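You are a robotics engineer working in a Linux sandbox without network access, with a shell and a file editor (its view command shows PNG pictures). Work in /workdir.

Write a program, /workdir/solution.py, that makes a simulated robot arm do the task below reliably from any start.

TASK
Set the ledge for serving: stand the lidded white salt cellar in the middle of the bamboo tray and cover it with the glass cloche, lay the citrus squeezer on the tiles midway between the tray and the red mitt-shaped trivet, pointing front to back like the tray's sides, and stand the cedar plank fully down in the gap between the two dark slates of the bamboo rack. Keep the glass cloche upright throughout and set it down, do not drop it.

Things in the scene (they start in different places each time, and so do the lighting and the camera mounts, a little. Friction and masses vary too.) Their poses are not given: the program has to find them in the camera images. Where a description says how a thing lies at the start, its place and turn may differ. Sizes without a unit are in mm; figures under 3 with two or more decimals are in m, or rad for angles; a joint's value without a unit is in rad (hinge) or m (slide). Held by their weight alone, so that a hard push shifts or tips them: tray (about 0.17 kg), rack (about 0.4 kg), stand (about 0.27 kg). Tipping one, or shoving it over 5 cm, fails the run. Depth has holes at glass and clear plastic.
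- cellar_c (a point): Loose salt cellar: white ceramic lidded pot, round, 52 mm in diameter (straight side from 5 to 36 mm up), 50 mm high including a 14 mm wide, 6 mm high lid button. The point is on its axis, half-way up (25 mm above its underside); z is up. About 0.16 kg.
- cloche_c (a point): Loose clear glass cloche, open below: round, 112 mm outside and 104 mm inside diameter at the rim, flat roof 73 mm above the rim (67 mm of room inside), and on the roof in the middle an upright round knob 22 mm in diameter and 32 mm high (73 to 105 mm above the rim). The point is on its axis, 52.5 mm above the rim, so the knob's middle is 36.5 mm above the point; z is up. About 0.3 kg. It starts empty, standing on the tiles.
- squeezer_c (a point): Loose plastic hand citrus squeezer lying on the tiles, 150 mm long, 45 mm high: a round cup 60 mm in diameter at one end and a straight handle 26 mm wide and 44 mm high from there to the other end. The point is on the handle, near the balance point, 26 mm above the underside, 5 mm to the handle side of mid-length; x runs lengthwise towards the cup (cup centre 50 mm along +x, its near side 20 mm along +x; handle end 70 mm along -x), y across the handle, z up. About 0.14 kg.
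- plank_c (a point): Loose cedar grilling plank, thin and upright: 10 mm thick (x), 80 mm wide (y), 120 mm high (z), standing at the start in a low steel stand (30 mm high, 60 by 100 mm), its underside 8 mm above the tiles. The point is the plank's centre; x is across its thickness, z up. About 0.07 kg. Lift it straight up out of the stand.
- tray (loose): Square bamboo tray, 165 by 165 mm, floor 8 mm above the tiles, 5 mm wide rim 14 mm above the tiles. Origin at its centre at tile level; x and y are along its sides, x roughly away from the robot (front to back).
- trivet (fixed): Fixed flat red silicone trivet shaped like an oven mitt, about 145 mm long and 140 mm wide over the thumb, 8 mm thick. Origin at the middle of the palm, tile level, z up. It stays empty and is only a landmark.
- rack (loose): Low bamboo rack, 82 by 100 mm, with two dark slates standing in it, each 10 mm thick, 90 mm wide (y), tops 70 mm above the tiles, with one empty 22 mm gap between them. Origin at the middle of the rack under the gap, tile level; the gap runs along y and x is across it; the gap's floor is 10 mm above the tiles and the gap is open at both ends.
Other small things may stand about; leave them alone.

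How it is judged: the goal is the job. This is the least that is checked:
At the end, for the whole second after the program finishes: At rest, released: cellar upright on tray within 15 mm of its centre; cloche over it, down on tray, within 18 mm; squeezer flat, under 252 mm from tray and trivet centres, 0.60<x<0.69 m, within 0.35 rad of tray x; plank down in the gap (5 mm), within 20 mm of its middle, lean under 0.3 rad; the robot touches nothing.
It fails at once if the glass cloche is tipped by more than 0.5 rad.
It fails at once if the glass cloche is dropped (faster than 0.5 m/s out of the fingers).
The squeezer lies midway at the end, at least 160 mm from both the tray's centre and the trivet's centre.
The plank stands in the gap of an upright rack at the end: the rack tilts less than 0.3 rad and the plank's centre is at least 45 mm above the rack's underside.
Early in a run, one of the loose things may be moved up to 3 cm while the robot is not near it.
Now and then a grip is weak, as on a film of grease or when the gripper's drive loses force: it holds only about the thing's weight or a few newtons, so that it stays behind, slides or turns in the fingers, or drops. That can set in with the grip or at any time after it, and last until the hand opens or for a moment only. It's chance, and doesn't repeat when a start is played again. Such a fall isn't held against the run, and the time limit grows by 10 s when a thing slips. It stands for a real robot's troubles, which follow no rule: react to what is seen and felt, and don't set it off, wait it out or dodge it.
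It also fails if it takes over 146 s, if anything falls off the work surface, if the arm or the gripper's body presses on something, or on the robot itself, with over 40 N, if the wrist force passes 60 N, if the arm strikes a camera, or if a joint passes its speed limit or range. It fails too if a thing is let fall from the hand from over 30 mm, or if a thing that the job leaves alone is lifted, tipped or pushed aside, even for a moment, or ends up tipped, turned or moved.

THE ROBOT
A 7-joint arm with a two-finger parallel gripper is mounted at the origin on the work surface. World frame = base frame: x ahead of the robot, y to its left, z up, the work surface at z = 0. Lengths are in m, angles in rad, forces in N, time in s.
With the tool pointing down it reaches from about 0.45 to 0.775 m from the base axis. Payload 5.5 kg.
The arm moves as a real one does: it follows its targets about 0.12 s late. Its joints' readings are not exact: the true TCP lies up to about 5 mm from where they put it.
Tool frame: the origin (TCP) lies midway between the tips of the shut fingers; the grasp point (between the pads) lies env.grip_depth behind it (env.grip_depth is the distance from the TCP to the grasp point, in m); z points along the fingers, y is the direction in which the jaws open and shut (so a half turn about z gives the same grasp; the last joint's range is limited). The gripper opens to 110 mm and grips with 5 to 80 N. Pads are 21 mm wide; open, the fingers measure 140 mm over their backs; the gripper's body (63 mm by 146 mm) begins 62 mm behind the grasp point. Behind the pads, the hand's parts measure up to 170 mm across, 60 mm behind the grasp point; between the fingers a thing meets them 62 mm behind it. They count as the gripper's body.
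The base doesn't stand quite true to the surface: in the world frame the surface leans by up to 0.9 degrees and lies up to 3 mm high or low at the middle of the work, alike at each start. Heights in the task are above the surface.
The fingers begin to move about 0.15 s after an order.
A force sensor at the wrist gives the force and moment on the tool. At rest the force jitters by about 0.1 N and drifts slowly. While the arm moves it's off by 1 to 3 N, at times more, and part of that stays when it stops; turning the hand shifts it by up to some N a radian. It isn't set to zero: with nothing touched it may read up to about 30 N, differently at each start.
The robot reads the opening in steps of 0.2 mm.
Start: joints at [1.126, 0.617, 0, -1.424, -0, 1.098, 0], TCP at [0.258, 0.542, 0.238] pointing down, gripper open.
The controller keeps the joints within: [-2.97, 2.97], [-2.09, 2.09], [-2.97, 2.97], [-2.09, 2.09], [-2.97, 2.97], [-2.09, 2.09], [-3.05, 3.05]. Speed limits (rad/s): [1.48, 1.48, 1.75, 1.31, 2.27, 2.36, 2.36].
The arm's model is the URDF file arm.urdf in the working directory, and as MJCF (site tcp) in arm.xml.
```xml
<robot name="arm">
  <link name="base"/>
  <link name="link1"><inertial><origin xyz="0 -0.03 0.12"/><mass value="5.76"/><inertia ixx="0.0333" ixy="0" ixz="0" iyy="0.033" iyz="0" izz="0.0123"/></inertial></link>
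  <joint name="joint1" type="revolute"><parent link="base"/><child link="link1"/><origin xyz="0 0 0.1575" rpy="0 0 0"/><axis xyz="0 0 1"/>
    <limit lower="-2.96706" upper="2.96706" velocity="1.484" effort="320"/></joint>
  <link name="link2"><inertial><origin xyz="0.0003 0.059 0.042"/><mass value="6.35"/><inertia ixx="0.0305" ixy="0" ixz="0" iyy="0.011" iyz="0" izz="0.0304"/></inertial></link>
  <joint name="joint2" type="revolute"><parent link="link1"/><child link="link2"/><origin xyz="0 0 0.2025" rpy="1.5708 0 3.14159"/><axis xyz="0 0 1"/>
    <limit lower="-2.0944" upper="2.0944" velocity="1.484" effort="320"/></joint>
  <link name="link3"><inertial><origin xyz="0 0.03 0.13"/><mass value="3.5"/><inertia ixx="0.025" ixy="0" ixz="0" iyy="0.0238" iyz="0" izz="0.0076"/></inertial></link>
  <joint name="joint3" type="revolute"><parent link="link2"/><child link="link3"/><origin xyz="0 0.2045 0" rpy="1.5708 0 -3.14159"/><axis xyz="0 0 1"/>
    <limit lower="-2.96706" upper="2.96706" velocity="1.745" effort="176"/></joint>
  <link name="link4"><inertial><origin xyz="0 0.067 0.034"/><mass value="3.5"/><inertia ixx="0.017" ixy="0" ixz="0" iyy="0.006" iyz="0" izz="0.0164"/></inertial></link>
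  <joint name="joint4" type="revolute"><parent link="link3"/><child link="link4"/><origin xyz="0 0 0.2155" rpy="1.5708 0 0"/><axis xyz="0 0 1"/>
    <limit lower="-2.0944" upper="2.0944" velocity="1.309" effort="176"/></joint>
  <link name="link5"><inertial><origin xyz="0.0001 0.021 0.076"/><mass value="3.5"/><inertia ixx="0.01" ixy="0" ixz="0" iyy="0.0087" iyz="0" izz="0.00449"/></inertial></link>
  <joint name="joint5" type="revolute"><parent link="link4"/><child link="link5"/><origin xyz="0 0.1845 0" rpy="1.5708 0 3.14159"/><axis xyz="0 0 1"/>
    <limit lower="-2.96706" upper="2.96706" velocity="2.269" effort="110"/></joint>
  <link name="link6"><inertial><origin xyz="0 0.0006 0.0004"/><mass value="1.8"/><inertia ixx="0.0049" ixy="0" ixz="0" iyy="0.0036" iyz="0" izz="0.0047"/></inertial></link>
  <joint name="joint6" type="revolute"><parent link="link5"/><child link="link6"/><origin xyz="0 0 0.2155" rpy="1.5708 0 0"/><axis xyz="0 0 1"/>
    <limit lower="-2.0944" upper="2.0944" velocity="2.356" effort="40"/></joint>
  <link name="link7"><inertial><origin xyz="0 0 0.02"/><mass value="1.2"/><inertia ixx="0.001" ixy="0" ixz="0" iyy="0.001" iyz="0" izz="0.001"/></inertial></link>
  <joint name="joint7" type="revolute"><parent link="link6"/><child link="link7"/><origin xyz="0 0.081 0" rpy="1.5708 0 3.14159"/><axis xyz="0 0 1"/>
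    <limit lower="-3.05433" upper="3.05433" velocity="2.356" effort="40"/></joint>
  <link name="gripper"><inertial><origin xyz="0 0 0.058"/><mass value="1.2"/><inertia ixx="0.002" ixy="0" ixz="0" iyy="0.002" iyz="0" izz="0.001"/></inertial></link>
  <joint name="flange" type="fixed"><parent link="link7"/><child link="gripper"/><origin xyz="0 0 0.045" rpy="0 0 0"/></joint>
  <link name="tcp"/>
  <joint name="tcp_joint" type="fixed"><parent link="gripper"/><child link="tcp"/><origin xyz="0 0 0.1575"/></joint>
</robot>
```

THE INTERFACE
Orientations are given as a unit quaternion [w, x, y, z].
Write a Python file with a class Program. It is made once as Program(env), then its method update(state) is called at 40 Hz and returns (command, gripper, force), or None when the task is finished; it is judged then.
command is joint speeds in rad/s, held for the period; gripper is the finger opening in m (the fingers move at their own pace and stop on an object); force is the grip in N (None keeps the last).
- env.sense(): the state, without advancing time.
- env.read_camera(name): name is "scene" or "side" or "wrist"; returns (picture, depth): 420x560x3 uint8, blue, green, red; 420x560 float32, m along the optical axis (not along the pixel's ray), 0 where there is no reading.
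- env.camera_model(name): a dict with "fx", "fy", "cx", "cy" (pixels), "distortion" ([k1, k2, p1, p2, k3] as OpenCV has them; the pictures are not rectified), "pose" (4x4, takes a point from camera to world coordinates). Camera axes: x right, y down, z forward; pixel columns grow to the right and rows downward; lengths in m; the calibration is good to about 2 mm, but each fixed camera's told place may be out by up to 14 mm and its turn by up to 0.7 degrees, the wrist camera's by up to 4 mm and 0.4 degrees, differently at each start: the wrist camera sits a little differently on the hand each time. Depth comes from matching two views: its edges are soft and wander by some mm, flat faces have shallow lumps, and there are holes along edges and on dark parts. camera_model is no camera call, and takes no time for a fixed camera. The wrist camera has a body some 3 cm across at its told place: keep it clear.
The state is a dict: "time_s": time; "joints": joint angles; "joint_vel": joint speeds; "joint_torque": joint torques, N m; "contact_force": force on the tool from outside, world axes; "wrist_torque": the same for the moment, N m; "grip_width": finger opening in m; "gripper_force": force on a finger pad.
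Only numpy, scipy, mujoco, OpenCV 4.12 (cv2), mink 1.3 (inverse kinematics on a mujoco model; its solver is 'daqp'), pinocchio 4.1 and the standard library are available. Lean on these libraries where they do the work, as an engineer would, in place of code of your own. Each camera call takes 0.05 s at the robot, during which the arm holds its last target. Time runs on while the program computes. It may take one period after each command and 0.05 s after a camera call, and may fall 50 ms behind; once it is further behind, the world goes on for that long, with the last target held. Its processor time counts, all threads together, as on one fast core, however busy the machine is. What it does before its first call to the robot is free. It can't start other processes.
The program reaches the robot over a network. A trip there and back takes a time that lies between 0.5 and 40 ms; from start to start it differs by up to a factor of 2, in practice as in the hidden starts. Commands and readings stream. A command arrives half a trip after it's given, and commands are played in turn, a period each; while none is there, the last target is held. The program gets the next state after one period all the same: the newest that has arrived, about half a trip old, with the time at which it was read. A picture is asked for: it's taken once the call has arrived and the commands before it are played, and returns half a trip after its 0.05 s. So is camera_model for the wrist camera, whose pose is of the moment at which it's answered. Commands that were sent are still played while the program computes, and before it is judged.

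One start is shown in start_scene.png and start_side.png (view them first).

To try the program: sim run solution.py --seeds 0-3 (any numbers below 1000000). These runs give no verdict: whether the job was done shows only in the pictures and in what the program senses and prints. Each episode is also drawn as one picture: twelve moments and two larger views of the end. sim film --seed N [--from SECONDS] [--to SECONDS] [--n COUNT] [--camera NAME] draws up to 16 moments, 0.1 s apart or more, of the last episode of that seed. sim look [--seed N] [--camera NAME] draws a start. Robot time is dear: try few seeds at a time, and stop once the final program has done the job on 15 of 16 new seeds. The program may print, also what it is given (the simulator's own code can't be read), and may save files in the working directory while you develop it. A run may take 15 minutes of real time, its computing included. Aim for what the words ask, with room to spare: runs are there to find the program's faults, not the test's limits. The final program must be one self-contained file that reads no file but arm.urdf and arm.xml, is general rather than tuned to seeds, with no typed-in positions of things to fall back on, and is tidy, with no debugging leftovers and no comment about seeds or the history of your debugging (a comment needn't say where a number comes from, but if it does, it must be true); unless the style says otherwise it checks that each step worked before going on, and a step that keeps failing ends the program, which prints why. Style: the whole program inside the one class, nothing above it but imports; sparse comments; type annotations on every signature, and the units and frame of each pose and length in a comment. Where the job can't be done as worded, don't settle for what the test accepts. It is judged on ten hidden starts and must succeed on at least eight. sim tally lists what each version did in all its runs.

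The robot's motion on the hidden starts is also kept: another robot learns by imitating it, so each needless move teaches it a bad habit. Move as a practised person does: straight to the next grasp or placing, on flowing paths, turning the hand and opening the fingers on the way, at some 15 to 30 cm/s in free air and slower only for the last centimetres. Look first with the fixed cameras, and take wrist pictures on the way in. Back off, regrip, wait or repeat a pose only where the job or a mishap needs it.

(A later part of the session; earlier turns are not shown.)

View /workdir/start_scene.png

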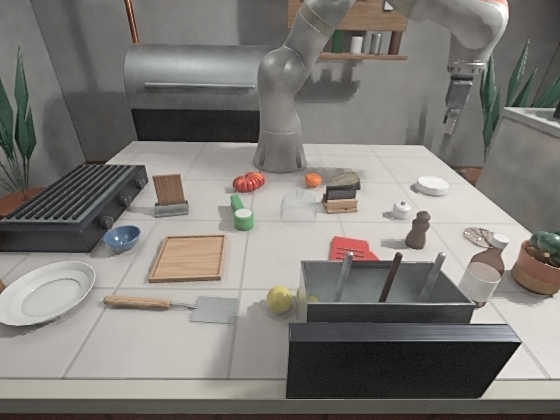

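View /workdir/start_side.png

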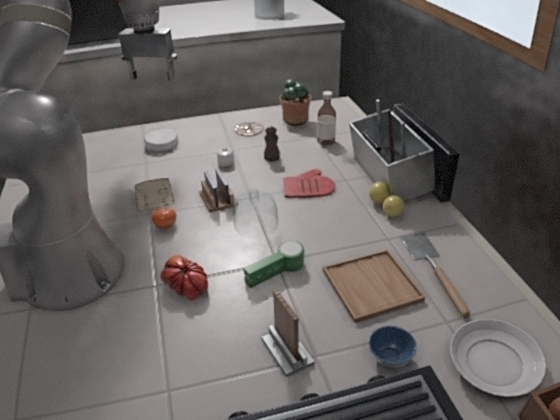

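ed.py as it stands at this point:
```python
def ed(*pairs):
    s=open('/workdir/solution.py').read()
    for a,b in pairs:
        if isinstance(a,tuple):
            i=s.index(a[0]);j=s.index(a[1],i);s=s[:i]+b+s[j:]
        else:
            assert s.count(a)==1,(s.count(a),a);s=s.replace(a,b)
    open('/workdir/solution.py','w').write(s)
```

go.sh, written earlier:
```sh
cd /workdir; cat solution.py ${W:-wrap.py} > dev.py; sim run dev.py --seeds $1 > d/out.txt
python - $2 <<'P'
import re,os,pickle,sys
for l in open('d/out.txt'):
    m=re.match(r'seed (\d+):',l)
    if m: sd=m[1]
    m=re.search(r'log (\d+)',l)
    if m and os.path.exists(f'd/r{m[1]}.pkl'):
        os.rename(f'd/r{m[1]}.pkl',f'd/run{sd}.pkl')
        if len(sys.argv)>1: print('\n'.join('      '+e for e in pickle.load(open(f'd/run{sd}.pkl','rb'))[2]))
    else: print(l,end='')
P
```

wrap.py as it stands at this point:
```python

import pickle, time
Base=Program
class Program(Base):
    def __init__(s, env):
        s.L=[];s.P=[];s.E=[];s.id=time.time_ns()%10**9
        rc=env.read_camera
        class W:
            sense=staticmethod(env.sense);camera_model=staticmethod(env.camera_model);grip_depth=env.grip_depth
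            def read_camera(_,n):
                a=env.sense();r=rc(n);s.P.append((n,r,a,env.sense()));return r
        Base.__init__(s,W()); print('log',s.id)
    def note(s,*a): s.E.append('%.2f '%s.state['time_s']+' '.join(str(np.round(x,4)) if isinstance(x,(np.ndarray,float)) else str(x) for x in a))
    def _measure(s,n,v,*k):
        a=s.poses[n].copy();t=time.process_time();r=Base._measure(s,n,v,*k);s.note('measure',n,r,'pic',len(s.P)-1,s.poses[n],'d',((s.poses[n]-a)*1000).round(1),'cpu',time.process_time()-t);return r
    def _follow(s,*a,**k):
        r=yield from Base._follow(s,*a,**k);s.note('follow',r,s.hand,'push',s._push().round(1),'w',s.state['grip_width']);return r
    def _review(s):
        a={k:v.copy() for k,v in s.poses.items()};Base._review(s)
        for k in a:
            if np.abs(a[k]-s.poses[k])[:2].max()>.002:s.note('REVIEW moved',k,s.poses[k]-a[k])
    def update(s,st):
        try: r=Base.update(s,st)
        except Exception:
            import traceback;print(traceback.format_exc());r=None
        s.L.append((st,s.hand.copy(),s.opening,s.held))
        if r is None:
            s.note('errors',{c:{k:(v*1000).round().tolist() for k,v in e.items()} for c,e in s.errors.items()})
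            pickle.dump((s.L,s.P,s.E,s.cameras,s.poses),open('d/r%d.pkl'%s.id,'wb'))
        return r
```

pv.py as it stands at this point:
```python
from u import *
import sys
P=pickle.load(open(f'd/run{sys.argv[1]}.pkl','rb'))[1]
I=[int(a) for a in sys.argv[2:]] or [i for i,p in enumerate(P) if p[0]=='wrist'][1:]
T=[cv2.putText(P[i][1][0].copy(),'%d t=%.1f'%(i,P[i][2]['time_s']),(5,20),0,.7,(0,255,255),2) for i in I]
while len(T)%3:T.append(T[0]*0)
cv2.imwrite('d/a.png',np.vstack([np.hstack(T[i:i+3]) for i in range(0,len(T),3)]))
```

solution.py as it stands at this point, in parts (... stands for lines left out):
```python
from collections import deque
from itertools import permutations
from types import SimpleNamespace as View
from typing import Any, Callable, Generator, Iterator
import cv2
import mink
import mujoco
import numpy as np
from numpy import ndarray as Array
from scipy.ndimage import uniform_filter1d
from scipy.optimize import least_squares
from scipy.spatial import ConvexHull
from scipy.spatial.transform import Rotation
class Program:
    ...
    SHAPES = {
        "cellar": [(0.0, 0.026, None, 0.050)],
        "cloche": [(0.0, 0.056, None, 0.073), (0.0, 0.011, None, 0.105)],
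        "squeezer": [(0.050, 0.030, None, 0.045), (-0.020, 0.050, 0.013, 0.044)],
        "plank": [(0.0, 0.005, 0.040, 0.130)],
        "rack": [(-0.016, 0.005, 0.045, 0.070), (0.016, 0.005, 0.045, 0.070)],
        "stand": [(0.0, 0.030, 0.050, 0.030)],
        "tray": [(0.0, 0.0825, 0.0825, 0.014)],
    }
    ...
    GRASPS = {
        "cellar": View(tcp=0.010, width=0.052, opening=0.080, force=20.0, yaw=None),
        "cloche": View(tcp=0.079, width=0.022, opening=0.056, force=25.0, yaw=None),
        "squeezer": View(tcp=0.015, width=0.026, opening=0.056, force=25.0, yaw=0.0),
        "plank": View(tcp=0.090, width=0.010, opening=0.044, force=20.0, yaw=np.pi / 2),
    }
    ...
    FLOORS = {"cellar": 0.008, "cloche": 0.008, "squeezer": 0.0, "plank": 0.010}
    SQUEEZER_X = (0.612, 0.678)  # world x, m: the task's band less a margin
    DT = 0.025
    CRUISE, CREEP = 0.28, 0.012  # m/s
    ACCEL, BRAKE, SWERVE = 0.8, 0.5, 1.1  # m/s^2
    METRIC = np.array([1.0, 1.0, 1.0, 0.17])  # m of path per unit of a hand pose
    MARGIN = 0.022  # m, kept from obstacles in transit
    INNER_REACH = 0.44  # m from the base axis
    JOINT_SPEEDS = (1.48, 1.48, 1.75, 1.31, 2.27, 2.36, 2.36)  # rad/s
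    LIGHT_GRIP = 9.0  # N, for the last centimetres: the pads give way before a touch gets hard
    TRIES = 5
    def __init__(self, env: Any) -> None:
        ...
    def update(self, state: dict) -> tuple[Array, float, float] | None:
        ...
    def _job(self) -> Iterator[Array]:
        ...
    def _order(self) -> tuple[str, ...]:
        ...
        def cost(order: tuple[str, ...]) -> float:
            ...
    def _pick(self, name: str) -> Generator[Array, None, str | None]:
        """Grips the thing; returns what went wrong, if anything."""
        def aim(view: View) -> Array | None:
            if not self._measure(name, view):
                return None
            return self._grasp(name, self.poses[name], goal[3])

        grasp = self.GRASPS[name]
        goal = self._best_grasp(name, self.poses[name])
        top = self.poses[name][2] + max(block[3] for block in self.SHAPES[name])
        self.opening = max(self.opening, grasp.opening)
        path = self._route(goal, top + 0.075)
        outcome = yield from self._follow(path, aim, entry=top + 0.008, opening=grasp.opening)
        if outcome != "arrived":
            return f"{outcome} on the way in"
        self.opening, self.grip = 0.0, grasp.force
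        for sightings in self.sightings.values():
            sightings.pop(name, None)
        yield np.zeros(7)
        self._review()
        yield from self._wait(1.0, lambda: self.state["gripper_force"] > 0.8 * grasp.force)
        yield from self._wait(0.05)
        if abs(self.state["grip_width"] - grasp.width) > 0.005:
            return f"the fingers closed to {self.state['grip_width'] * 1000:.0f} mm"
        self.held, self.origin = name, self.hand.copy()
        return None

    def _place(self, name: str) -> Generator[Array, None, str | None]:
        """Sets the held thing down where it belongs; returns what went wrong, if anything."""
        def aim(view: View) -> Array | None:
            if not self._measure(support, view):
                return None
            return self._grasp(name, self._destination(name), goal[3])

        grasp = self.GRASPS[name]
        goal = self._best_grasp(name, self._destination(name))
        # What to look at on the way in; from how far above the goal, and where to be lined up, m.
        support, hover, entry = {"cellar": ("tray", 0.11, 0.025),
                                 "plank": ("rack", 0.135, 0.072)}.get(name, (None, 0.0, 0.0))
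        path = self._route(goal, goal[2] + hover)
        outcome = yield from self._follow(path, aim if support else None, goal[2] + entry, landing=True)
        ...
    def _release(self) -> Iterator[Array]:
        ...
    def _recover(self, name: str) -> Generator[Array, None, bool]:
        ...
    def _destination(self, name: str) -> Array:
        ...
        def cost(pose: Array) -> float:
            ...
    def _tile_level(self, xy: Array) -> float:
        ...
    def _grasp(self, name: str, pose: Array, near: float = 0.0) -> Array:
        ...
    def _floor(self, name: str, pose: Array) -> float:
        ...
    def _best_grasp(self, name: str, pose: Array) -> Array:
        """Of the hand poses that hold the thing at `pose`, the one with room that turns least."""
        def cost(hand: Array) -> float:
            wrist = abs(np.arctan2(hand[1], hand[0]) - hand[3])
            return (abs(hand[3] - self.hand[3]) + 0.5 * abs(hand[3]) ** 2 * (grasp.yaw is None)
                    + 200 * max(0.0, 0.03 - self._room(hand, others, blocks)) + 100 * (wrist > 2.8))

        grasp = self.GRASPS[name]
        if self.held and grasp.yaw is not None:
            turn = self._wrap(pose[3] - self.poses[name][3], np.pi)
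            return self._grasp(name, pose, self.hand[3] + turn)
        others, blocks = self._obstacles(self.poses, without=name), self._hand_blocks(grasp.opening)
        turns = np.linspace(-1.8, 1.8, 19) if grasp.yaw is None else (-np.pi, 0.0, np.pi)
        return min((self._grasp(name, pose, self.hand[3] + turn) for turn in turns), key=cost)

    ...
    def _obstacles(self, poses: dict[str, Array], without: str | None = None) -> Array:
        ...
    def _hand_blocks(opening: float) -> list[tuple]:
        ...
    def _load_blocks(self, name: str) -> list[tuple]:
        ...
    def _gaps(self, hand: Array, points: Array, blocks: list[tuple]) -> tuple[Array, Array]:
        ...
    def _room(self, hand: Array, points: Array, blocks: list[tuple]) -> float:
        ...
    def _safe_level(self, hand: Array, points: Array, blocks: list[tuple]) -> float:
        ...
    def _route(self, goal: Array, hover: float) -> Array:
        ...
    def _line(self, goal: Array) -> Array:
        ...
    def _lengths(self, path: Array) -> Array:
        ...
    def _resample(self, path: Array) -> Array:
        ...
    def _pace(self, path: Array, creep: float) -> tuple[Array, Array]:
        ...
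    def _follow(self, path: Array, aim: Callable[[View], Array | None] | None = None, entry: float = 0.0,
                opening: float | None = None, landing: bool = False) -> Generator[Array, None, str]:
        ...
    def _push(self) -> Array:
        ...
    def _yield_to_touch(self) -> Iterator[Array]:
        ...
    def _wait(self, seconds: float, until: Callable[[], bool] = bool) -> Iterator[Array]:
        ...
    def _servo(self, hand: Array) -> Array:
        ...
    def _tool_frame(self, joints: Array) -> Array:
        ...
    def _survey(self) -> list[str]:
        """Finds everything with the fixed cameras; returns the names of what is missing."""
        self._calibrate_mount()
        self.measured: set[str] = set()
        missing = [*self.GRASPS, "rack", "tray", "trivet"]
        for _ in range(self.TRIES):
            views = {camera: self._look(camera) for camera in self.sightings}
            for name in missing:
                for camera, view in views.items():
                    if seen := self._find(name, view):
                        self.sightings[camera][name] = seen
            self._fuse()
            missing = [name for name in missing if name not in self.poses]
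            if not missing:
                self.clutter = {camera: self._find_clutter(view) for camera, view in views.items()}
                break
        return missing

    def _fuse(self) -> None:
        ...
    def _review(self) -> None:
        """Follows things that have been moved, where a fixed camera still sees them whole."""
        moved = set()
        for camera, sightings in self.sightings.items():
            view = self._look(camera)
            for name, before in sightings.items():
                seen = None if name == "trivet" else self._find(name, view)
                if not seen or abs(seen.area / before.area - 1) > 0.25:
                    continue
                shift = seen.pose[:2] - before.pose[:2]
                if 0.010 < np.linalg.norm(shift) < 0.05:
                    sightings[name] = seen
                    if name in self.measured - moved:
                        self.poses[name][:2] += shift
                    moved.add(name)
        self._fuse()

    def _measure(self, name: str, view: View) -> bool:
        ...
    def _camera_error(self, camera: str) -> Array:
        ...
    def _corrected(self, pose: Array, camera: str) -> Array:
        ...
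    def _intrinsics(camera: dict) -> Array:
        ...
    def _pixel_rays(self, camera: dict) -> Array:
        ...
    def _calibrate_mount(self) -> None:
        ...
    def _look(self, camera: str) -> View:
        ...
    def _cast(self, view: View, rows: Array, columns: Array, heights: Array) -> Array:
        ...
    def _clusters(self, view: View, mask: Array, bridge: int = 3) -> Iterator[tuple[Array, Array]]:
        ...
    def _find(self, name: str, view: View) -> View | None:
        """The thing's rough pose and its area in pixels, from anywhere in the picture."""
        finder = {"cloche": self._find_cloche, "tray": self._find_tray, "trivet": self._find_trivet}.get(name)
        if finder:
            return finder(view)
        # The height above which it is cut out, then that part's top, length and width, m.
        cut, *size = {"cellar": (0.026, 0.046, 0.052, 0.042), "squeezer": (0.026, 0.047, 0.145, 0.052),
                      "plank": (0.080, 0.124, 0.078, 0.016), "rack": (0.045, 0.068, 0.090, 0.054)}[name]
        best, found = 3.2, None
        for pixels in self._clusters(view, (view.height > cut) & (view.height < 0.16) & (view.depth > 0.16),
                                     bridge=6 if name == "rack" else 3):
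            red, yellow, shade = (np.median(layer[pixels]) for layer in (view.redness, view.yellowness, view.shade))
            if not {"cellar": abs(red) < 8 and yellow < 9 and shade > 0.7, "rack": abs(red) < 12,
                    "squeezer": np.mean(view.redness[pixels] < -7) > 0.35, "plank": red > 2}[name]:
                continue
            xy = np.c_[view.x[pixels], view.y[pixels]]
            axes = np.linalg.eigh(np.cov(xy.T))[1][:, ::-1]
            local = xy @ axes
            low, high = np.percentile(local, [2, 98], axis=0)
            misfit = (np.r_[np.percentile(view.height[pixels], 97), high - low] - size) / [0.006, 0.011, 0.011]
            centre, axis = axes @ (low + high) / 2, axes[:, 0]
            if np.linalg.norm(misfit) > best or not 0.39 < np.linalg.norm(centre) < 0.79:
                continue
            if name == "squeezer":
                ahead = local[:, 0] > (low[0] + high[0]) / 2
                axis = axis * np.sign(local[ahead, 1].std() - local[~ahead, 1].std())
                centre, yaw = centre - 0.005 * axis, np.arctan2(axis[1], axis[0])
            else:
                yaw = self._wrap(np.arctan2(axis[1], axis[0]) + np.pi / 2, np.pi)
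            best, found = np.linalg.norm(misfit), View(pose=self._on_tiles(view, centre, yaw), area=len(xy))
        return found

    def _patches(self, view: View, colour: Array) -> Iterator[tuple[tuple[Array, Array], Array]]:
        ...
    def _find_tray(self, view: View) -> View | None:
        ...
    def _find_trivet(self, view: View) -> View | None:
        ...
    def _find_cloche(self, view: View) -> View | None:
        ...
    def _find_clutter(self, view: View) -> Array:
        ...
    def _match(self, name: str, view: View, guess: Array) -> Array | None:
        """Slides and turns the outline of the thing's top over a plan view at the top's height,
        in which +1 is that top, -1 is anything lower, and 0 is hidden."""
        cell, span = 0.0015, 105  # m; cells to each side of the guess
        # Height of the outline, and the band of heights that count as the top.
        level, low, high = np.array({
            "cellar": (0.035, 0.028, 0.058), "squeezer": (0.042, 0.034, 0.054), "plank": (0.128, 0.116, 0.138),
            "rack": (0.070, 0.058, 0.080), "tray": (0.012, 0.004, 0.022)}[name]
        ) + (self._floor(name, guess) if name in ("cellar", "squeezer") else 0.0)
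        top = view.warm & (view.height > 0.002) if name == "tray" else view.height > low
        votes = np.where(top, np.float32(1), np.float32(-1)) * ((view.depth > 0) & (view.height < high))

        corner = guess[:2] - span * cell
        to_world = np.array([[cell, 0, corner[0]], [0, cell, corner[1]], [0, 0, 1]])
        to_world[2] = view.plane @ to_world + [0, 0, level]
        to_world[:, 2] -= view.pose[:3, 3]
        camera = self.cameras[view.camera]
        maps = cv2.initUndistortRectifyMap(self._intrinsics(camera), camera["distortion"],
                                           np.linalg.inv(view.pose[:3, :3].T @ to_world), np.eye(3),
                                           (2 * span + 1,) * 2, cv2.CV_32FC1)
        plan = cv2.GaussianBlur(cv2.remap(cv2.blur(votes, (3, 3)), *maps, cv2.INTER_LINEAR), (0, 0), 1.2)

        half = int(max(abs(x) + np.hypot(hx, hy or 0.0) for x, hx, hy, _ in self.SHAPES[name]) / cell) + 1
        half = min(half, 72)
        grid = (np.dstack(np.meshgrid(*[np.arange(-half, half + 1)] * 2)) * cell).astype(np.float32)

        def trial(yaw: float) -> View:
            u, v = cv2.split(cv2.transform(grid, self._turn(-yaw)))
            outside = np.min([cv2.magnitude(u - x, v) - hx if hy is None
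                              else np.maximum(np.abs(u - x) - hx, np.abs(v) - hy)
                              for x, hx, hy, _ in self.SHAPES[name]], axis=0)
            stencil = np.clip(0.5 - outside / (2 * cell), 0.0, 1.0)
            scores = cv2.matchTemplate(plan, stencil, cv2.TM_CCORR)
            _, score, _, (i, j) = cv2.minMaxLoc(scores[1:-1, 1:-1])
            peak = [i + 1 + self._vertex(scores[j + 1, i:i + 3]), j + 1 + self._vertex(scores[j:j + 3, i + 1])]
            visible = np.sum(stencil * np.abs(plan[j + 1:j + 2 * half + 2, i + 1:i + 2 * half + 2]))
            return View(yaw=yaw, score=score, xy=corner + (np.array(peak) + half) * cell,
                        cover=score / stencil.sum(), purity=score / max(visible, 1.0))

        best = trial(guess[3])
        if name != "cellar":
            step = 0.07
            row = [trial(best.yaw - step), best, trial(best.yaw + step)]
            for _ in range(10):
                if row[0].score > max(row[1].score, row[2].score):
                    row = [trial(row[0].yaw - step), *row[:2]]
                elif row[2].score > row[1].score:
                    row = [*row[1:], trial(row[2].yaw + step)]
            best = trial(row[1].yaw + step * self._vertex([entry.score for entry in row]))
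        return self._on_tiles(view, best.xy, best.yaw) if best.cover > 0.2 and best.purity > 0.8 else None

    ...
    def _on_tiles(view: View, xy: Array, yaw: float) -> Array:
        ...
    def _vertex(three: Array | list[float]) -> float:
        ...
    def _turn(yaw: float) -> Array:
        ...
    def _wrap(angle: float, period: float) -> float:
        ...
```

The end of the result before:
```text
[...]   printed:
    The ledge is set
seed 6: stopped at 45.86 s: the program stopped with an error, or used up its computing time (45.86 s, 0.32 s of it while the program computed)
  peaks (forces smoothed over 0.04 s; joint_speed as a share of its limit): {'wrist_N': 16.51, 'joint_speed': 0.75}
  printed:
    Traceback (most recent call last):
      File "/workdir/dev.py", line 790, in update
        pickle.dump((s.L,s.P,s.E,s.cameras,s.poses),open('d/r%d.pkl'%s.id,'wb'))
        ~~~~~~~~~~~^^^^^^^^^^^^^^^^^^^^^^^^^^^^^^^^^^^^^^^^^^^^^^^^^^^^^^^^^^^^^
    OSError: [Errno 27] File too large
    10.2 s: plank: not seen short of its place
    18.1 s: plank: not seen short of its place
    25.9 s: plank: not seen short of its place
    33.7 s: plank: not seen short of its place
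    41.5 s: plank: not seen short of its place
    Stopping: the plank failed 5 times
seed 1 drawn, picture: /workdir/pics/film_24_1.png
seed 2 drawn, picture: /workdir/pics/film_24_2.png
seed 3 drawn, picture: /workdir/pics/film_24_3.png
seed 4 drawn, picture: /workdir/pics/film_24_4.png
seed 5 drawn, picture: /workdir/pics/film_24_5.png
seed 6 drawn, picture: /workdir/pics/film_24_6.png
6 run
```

```bash
cd /workdir; sim film --seed 6 --from 8.6 --to 10.3 --n 9 --camera wrist; cat > ev.py <<'E'
import pickle,sys
for a in sys.argv[1:]: print('seed',a);print('\n'.join(pickle.load(open(f'd/run{a}.pkl','rb'))[2]))
E
python ev.py 1 2 3 4 5 | grep -v "follow arrived"; ls -la d/run* pics | tail -22; df -h /workdir
```

```text
picture: /workdir/pics/part_0_6.png
seed 1
1.86 measure cellar True pic 3 [ 0.3888  0.2235 -0.0048  1.3257] d [-7.3 -1.5 -4.8  0. ] cpu 0.0044
5.17 measure tray True pic 6 [ 0.6534 -0.181  -0.0027  0.1324] d [-0.7  8.2 -2.7 -1.6] cpu 0.008
6.25 follow touched something [ 0.6533 -0.181   0.0154  0.726 ] push [-2.7  1.  18.5] w 0.0517
6.57 measure cellar True pic 7 [ 0.6546 -0.1794 -0.0022  0.1324] d [1.2 1.6 0.6 0. ] cpu 0.0
7.67 measure cloche True pic 8 [ 0.4767 -0.1617 -0.0008  0.    ] d [-4.1  1.5 -0.8  0. ] cpu 0.0
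10.61 follow touched something [ 0.6533 -0.181   0.0851  0.726 ] push [-2.4  1.3 16.9] w 0.0217
10.92 measure cloche True pic 11 [ 0.6534 -0.1808 -0.0021  0.    ] d [   0.     0.3    0.7 -132.4] cpu 0.0039
12.51 measure squeezer True pic 12 [ 0.3696 -0.321   0.001   0.2504] d [ -0.8   3.9   1.  -29.7] cpu 0.008
16.33 follow touched something [0.624  0.0229 0.0111 0.1324] push [-3.3  1.1 17.4] w 0.026
16.64 measure squeezer True pic 15 [ 0.6243  0.0235 -0.004   0.1269] d [ 0.3  0.6 -1.1 -5.5] cpu 0.008
18.13 measure plank True pic 16 [ 0.4454  0.0268 -0.0022 -0.2426] d [  1.5   2.6  -2.2 -11.4] cpu 0.004
21.05 measure rack True pic 19 [ 0.3494  0.3988 -0.0063 -0.1174] d [  9.1  -5.2  -6.3 -90.4] cpu 0.004
22.10 follow touched something [0.3493 0.3987 0.0953 1.4534] push [-0.9 -0.1 17.1] w 0.01
22.42 measure plank True pic 20 [ 0.3509  0.3996 -0.0061 -0.116 ] d [1.5 0.9 0.2 1.4] cpu 0.0017
23.07 errors {'scene': {'cellar': [-7.0, -2.0], 'tray': [-16.0, 0.0], 'cloche': [-11.0, 1.0], 'squeezer': [-12.0, 4.0], 'plank': [-10.0, 3.0], 'rack': [-2.0, -4.0]}, 'side': {'cellar': [-9.0, 1.0], 'tray': [-5.0, 8.0], 'cloche': [-9.0, 4.0], 'squeezer': [-6.0, 8.0], 'rack': [-12.0, -12.0]}}
seed 2
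1.46 measure cellar True pic 3 [ 0.422   0.3646 -0.0067  1.0194] d [ -2.9 -11.2  -6.7   0. ] cpu 0.0
2.38 REVIEW moved cloche [0.0102 0.0273 0.     0.    ]
3.83 measure tray True pic 6 [ 0.6032  0.213  -0.0058 -0.1283] d [-3.6  3.8 -5.8 -8.6] cpu 0.0073
4.97 follow touched something [0.6031 0.2129 0.0117 0.926 ] push [-4.  -1.6 19.4] w 0.0512
5.29 measure cellar True pic 7 [ 0.6043  0.2151 -0.0055 -0.1283] d [1.1 2.1 0.3 0. ] cpu 0.0
6.46 measure cloche True pic 8 [ 0.4199  0.2187 -0.0041  0.    ] d [ 0.8 -1.9 -4.1  0. ] cpu 0.004
9.48 follow touched something [0.6031 0.2129 0.0817 0.926 ] push [-3.2 -0.6 20.4] w 0.0217
9.80 measure cloche True pic 11 [ 0.6042  0.2139 -0.0056  0.    ] d [  1.    1.    0.2 128.3] cpu 0.0035
12.09 measure squeezer True pic 12 [ 0.3893 -0.213  -0.0004 -0.2861] d [ -4.2   5.6  -0.4 -31.7] cpu 0.0055
15.92 follow touched something [ 0.6119  0.0214  0.0111 -0.1283] push [-4.   2.1 17.3] w 0.026
16.23 measure squeezer True pic 15 [ 0.613   0.022  -0.0036 -0.1394] d [  1.    0.6   0.2 -11.2] cpu 0.0055
17.70 measure plank True pic 16 [ 0.487  -0.0573 -0.002  -0.4405] d [  7.5   1.5  -2.  -20.5] cpu 0.0039
20.34 measure rack True pic 19 [ 0.3859 -0.3341  0.0008 -0.0389] d [11.9  6.7  0.8 45.2] cpu 0.004
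21.37 follow touched something [ 0.3858 -0.3341  0.1023  1.5319] push [-1.2 -1.6 18.5] w 0.01
21.68 measure plank True pic 20 [ 0.3875 -0.3328  0.0013 -0.039 ] d [ 1.6  1.4  0.5 -0.2] cpu 0.0
22.31 errors {'scene': {'cellar': [-3.0, -11.0], 'tray': [6.0, -10.0], 'cloche': [1.0, -12.0], 'squeezer': [-3.0, -6.0], 'plank': [6.0, -9.0], 'rack': [13.0, -3.0]}, 'side': {'cellar': [-12.0, -10.0], 'tray': [-10.0, -1.0], 'cloche': [-16.0, -10.0], 'plank': [-12.0, -4.0], 'rack': [-18.0, -7.0]}}
seed 3
2.77 measure cellar True pic 3 [ 0.4688 -0.0368 -0.003   1.2433] d [-0.2 -3.6 -3.   0. ] cpu 0.0
5.03 measure tray True pic 6 [ 0.5979 -0.2113 -0.0021  0.0206] d [-8.7  4.  -2.1 -1.9] cpu 0.008
6.01 follow touched something [ 0.5977 -0.2112  0.0177  0.926 ] push [-3.5  0.7 18.4] w 0.0517
6.33 measure cellar True pic 7 [ 0.5986 -0.21   -0.0017  0.0206] d [0.7 1.3 0.5 0. ] cpu 0.0
7.76 measure cloche True pic 8 [ 0.3642 -0.3429  0.0013  0.    ] d [-0.3  4.8  1.3  0. ] cpu 0.0
11.01 follow touched something [ 0.5977 -0.2112  0.0923  0.926 ] push [-2.5  1.3 20. ] w 0.0217
11.32 measure cloche True pic 11 [ 0.597  -0.2117 -0.0016  0.    ] d [ -0.9  -0.4   0.5 -20.6] cpu 0.0039
12.33 measure plank True pic 12 [ 4.414e-01 -1.970e-01 -2.000e-04 -3.385e-01] d [12.1 -2.  -0.2 82.9] cpu 0.004
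15.20 measure rack True pic 15 [ 0.4554  0.169  -0.0046 -0.0539] d [  4.3  -3.8  -4.6 -45.1] cpu 0.004
16.23 follow touched something [0.4553 0.1689 0.097  1.5169] push [-1.2  0.8 19.1] w 0.01
16.54 measure plank True pic 16 [ 0.4574  0.1696 -0.0044 -0.0516] d [2.  0.7 0.2 2.2] cpu 0.0
18.15 measure squeezer True pic 17 [ 0.4337  0.3787 -0.0064  0.131 ] d [-0.6 -4.  -6.4 35.3] cpu 0.008
22.18 follow touched something [ 0.6269 -0.0092  0.0113  0.0206] push [-4.   0.3 18.9] w 0.026
22.48 measure squeezer True pic 20 [ 0.6285 -0.0087 -0.0039  0.0127] d [ 1.5  0.5 -0.3 -7.9] cpu 0.0077
23.13 errors {'scene': {'cellar': [-0.0, -4.0], 'tray': [-8.0, -1.0], 'cloche': [-1.0, 3.0], 'plank': [12.0, -3.0], 'rack': [4.0, -6.0], 'squeezer': [-1.0, -7.0]}, 'side': {'tray': [-9.0, 4.0], 'cloche': [-11.0, -0.0], 'plank': [-15.0, -16.0], 'rack': [-15.0, -11.0], 'squeezer': [-14.0, -7.0]}}
seed 4
2.73 measure cellar True pic 3 [ 0.4576 -0.0238 -0.0027 -1.439 ] d [ 0.9  1.9 -2.7  0. ] cpu 0.0
5.38 measure tray True pic 6 [ 0.6791  0.2134 -0.0076 -0.1251] d [  2.9  -0.5  -7.6 -12.9] cpu 0.008
6.42 follow touched something [0.679  0.2134 0.0112 0.726 ] push [-4.2 -1.2 20.1] w 0.0519
6.74 measure cellar True pic 7 [ 0.6788  0.214  -0.0067 -0.1251] d [-0.3  0.7  0.9  0. ] cpu 0.0
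9.76 measure plank True pic 8 [ 0.3752 -0.4022  0.001  -0.2392] d [ 11.   14.3   1.  142.3] cpu 0.0
13.51 measure rack True pic 11 [ 0.4826  0.195  -0.0055 -0.0408] d [   3.6   -7.    -5.5 -155.3] cpu 0.0039
14.61 follow touched something [0.4825 0.195  0.0956 1.53  ] push [-0.5  0.9 19. ] w 0.01
14.93 measure plank True pic 12 [ 0.4847  0.1949 -0.0052 -0.0269] d [ 2.1 -0.2  0.4 13.9] cpu 0.0
16.52 measure squeezer True pic 13 [ 0.4139  0.3597 -0.0062  0.0307] d [-4.4 -6.1 -6.2 22.9] cpu 0.008
20.39 follow touched something [ 0.6658  0.0065  0.0134 -0.1251] push [-3.9  1.  18.4] w 0.026
20.71 measure squeezer True pic 16 [ 0.6669  0.007  -0.0045 -0.1315] d [ 0.9  0.6  0.8 -6.4] cpu 0.0058
22.32 measure cloche True pic 17 [ 0.4365 -0.2148 -0.001   0.    ] d [-1.8  3.9 -1.   0. ] cpu 0.004
26.43 follow touched something [ 0.679   0.2134  0.0801 -0.1251] push [-2.6 -0.4 17.6] w 0.0217
26.75 measure cloche True pic 20 [ 0.6793  0.2124 -0.0067  0.    ] d [  0.2  -0.9   0.9 125.1] cpu 0.0034
27.40 errors {'scene': {'cellar': [1.0, 2.0], 'plank': [11.0, 15.0], 'rack': [4.0, -5.0], 'squeezer': [0.0, -4.0], 'cloche': [1.0, 3.0]}, 'side': {'cellar': [1.0, 8.0], 'tray': [4.0, 3.0], 'plank': [1.0, 8.0], 'rack': [-1.0, -6.0], 'squeezer': [7.0, -6.0], 'cloche': [0.0, 3.0]}}
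seed 5
2.60 measure plank True pic 3 [ 0.4713  0.0426 -0.0045  0.2642] d [ -1.7   4.9  -4.5 -73.8] cpu 0.0
3.52 REVIEW moved rack [-0.0104 -0.0037  0.     -0.2167]
3.52 REVIEW moved cloche [ 0.0187 -0.0132  0.      0.    ]
5.59 measure rack True pic 6 [ 0.4234 -0.3622 -0.0008 -0.0501] d [ -0.3  10.7  -0.8 -30.5] cpu 0.003
6.64 follow touched something [ 0.4234 -0.3622  0.1006  1.5207] push [-0.7  0.7 20.3] w 0.01
6.96 measure plank True pic 7 [ 4.250e-01 -3.629e-01  1.000e-04 -5.230e-02] d [ 1.6 -0.7  0.9 -2.2] cpu 0.004
8.35 measure cellar True pic 8 [ 0.4581 -0.1197 -0.0021 -1.4477] d [-2.3 -0.1 -2.1  0. ] cpu 0.0
10.57 measure tray True pic 11 [ 0.6562 -0.1768 -0.004  -0.0665] d [ 3.   5.5 -4.  -5.9] cpu 0.004
11.62 follow touched something [ 0.6561 -0.1768  0.0148  0.9207] push [-5.   1.2 22.4] w 0.0517
11.94 measure cellar True pic 12 [ 0.6575 -0.1746 -0.0029 -0.0665] d [1.3 2.2 1.1 0. ] cpu 0.0
14.01 measure squeezer True pic 13 [ 0.4184  0.1699 -0.005  -0.0864] d [  1.4  -2.7  -5.  -29.5] cpu 0.008
17.26 follow touched something [ 0.6449  0.0341  0.0098 -0.0665] push [-3.1  0.3 18.6] w 0.0262
17.57 measure squeezer True pic 16 [ 0.6451  0.0349 -0.0049 -0.0753] d [ 0.1  0.8  0.4 -8.9] cpu 0.008
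19.29 measure cloche True pic 17 [ 0.4689  0.3298 -0.0076  0.    ] d [ 0.3 -5.2 -7.6  0. ] cpu 0.004
23.64 follow touched something [ 0.6561 -0.1768  0.0831 -0.0665] push [-3.1  0.6 21.8] w 0.0217
23.96 measure cloche True pic 20 [ 0.657  -0.1777 -0.0031  0.    ] d [ 0.8 -0.9  0.9 66.5] cpu 0.004
24.58 errors {'scene': {'plank': [-2.0, 5.0], 'rack': [-1.0, 13.0], 'cellar': [-3.0, 5.0], 'tray': [-12.0, 5.0], 'squeezer': [-1.0, 2.0], 'cloche': [-1.0, -0.0]}, 'side': {'plank': [-1.0, -3.0], 'rack': [-1.0, 4.0], 'cellar': [-1.0, -2.0], 'tray': [2.0, 3.0], 'cloche': [21.0, -19.0]}}
-rw-r--r-- 1 agent agent 35022294 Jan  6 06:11 d/run0.pkl
-rw-r--r-- 1 agent agent 35018450 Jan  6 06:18 d/run1.pkl
-rw-r--r-- 1 agent agent 35005650 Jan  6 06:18 d/run2.pkl
-rw-r--r-- 1 agent agent 35017363 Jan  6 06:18 d/run3.pkl
-rw-r--r-- 1 agent agent 35102604 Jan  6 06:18 d/run4.pkl
-rw-r--r-- 1 agent agent 35047326 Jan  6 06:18 d/run5.pkl
-rw-r--r-- 1 agent agent 67108864 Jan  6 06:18 d/run6.pkl

pics:
total 15216
drwxr-xr-x 2 agent agent    4096 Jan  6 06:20 .
drwxr-xr-x 4 agent agent    4096 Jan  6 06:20 ..
-rw-r--r-- 1 agent agent 1687958 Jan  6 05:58 film_17_0.png
-rw-r--r-- 1 agent agent 1813094 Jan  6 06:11 film_18_0.png
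-rw-r--r-- 1 agent agent 1717647 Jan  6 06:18 film_24_1.png
-rw-r--r-- 1 agent agent 1789785 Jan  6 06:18 film_24_2.png
-rw-r--r-- 1 agent agent 1807621 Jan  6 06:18 film_24_3.png
-rw-r--r-- 1 agent agent 1821858 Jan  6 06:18 film_24_4.png
-rw-r--r-- 1 agent agent 1823837 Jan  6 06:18 film_24_5.png
-rw-r--r-- 1 agent agent 1786320 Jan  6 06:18 film_24_6.png
-rw-r--r-- 1 agent agent 1305298 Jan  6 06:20 part_0_6.png
Filesystem      Size  Used Avail Use% Mounted on
/dev/vda        252G  2.8G   79G   4% /
```

View /workdir/pics/part_0_6.png

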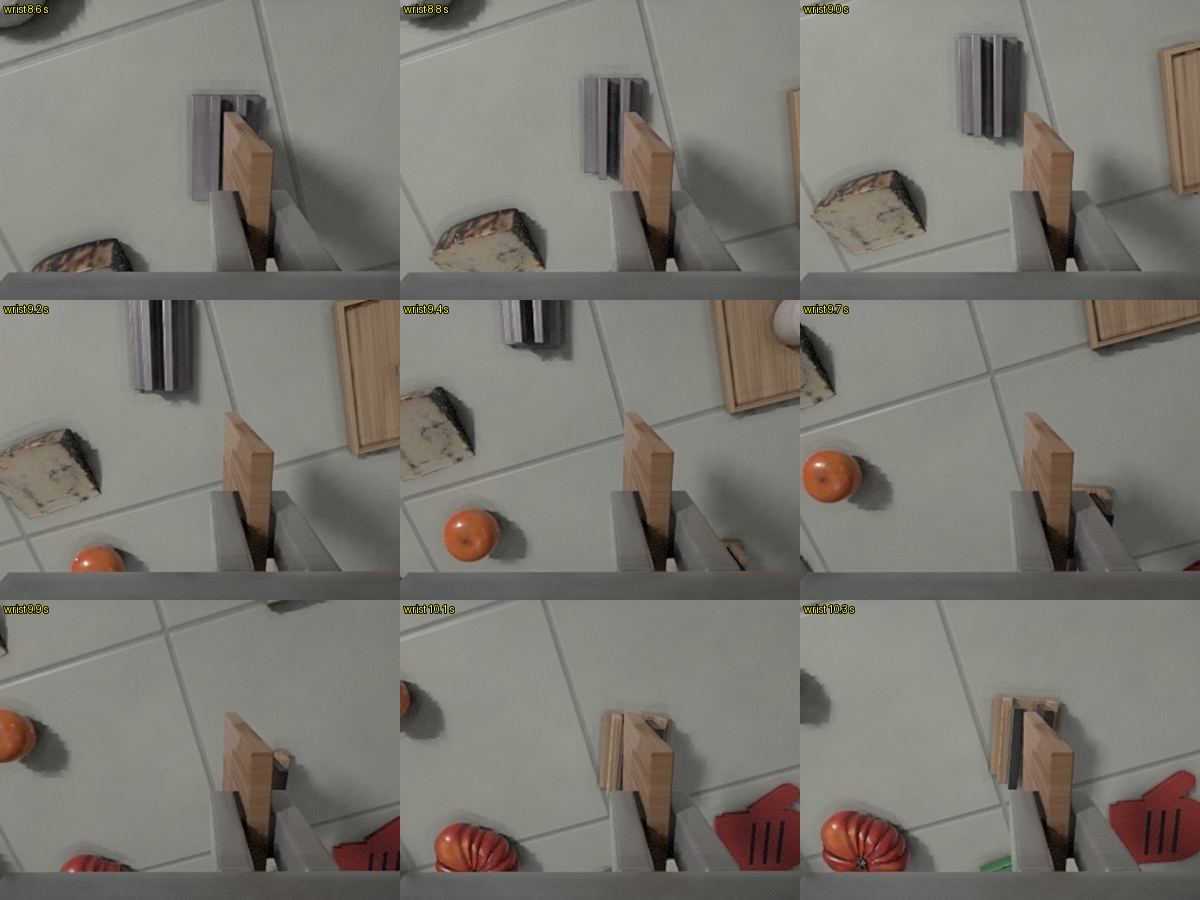

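```bash
cd /workdir; python - <<'E'
from ed import ed
ed((('        def cost(hand: Array)','        grasp = self.GRASPS[name]\n        if self.held and'),'''        def cost(hand: Array) -> float:
            total = abs(hand[3] - self.hand[3]) + 200 * max(0.0, 0.03 - self._room(hand, others, blocks))
            if grasp.yaw is None:
                total += 0.5 * hand[3] ** 2
            if name == "plank":  # the camera must lead, or the plank hides the rack
                total += 10 * (self._turn(hand[3])[:, 0] @ (self.poses["rack"][:2] - hand[:2]) < 0)
            return total + 100 * (abs(np.arctan2(hand[1], hand[0]) - hand[3]) > 2.85)

'''),
(('        best = trial(guess[3])','        return self._on_tiles(view, best.xy'),'''        yaw = guess[3]
        if name != "cellar":
            step, count = 0.07, 4 if name == "tray" else 7
            yaws = yaw + step * np.arange(-count, count + 1)
            totals = [trial(turn).score for turn in yaws]
            k = int(np.argmax(totals[1:-1]))
            yaw = yaws[k + 1] + step * self._vertex(totals[k:k + 3])
        best = trial(yaw)
'''),
('''            else:
                yaw = self._wrap(np.arctan2(axis[1], axis[0]) + np.pi / 2, np.pi)
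''','''            elif name == "cellar":
                yaw = 0.0
            else:
                centre = axes @ [(low[0] + high[0]) / 2, local[:, 1].mean()]
                yaw = self._wrap(np.arctan2(axis[1], axis[0]) + np.pi / 2, np.pi)
'''),
(('        moved = set()','        self._fuse()\n\n    def _measure'),'''        shifts: dict[str, list[Array]] = {}
        for camera, sightings in self.sightings.items():
            view = self._look(camera)
            for name, before in sightings.items():
                seen = None if name == "trivet" else self._find(name, view)
                if seen and abs(seen.area / before.area - 1) < 0.3:
                    shifts.setdefault(name, []).append(seen.pose[:2] - before.pose[:2])
        for name, reports in shifts.items():
            shift = min(reports, key=np.linalg.norm)
            if 0.011 < np.linalg.norm(shift) < 0.05:
                self.poses[name][:2] += shift
                for sightings in self.sightings.values():
                    if name in sightings:
                        sightings[name].pose[:2] += shift
'''))
s=open('wrap.py').read()
s=s.replace("s.P.append((n,r,a,env.sense()))","s.P.append((n,r,a,env.sense()))").replace("pickle.dump((s.L,s.P,","pickle.dump((s.L,[(n,(cv2.imencode('.png',r[0])[1],cv2.imencode('.png',(np.clip(r[1],0,3.2)*20000).astype('uint16'))[1]),a,b) for n,r,a,b in s.P[:75]],")
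open('wrap.py','w').write(s)
open('u.py','a').write('''
def load(sd):
    L,P,E,C,poses=pickle.load(open(f'd/run{sd}.pkl','rb'))
    return L,[(n,(cv2.imdecode(r[0],-1),cv2.imdecode(r[1],-1).astype('float32')/20000) if r[0].ndim<3 else r,a,b) for n,r,a,b in P],E,C,poses
''')
s=open('pv.py').read().replace("pickle.load(open(f'd/run{sys.argv[1]}.pkl','rb'))[1]","load(sys.argv[1])[1]");open('pv.py','w').write(s)
E
bash go.sh 6-15 | grep -v -E "drawn|printed"
```

```text
seed 6: ran (27.43 s, 0.59 s of it while the program computed)
  peaks (forces smoothed over 0.04 s; joint_speed as a share of its limit): {'wrist_N': 16.18, 'joint_speed': 0.75}
    The ledge is set
seed 7: ran (26.58 s, 0.5 s of it while the program computed)
  peaks (forces smoothed over 0.04 s; joint_speed as a share of its limit): {'wrist_N': 15.5, 'joint_speed': 0.7}
    The ledge is set
seed 8: ran (25.06 s, 0.43 s of it while the program computed)
  peaks (forces smoothed over 0.04 s; joint_speed as a share of its limit): {'wrist_N': 18.34, 'joint_speed': 0.68}
    The ledge is set
seed 9: ran (25.84 s, 0.67 s of it while the program computed)
  peaks (forces smoothed over 0.04 s; joint_speed as a share of its limit): {'wrist_N': 15.73, 'joint_speed': 0.53}
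    The ledge is set
seed 10: ran (25.44 s, 0.66 s of it while the program computed)
  peaks (forces smoothed over 0.04 s; joint_speed as a share of its limit): {'wrist_N': 16.41, 'joint_speed': 0.67}
    The ledge is set
seed 11: ran (24.02 s, 0.54 s of it while the program computed)
  peaks (forces smoothed over 0.04 s; joint_speed as a share of its limit): {'wrist_N': 16.18, 'joint_speed': 0.62}
    The ledge is set
seed 12: ran (25.61 s, 0.66 s of it while the program computed)
  peaks (forces smoothed over 0.04 s; joint_speed as a share of its limit): {'wrist_N': 16.12, 'joint_speed': 0.49}
    The ledge is set
seed 13: ran (27.01 s, 0.54 s of it while the program computed)
  peaks (forces smoothed over 0.04 s; joint_speed as a share of its limit): {'wrist_N': 17.97, 'joint_speed': 0.71}
    The ledge is set
seed 14: ran (24.8 s, 0.45 s of it while the program computed)
  peaks (forces smoothed over 0.04 s; joint_speed as a share of its limit): {'wrist_N': 15.82, 'joint_speed': 0.73}
    The ledge is set
seed 15: ran (25.03 s, 0.48 s of it while the program computed)
  peaks (forces smoothed over 0.04 s; joint_speed as a share of its limit): {'wrist_N': 16.65, 'joint_speed': 0.63}
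    The ledge is set
10 run
```

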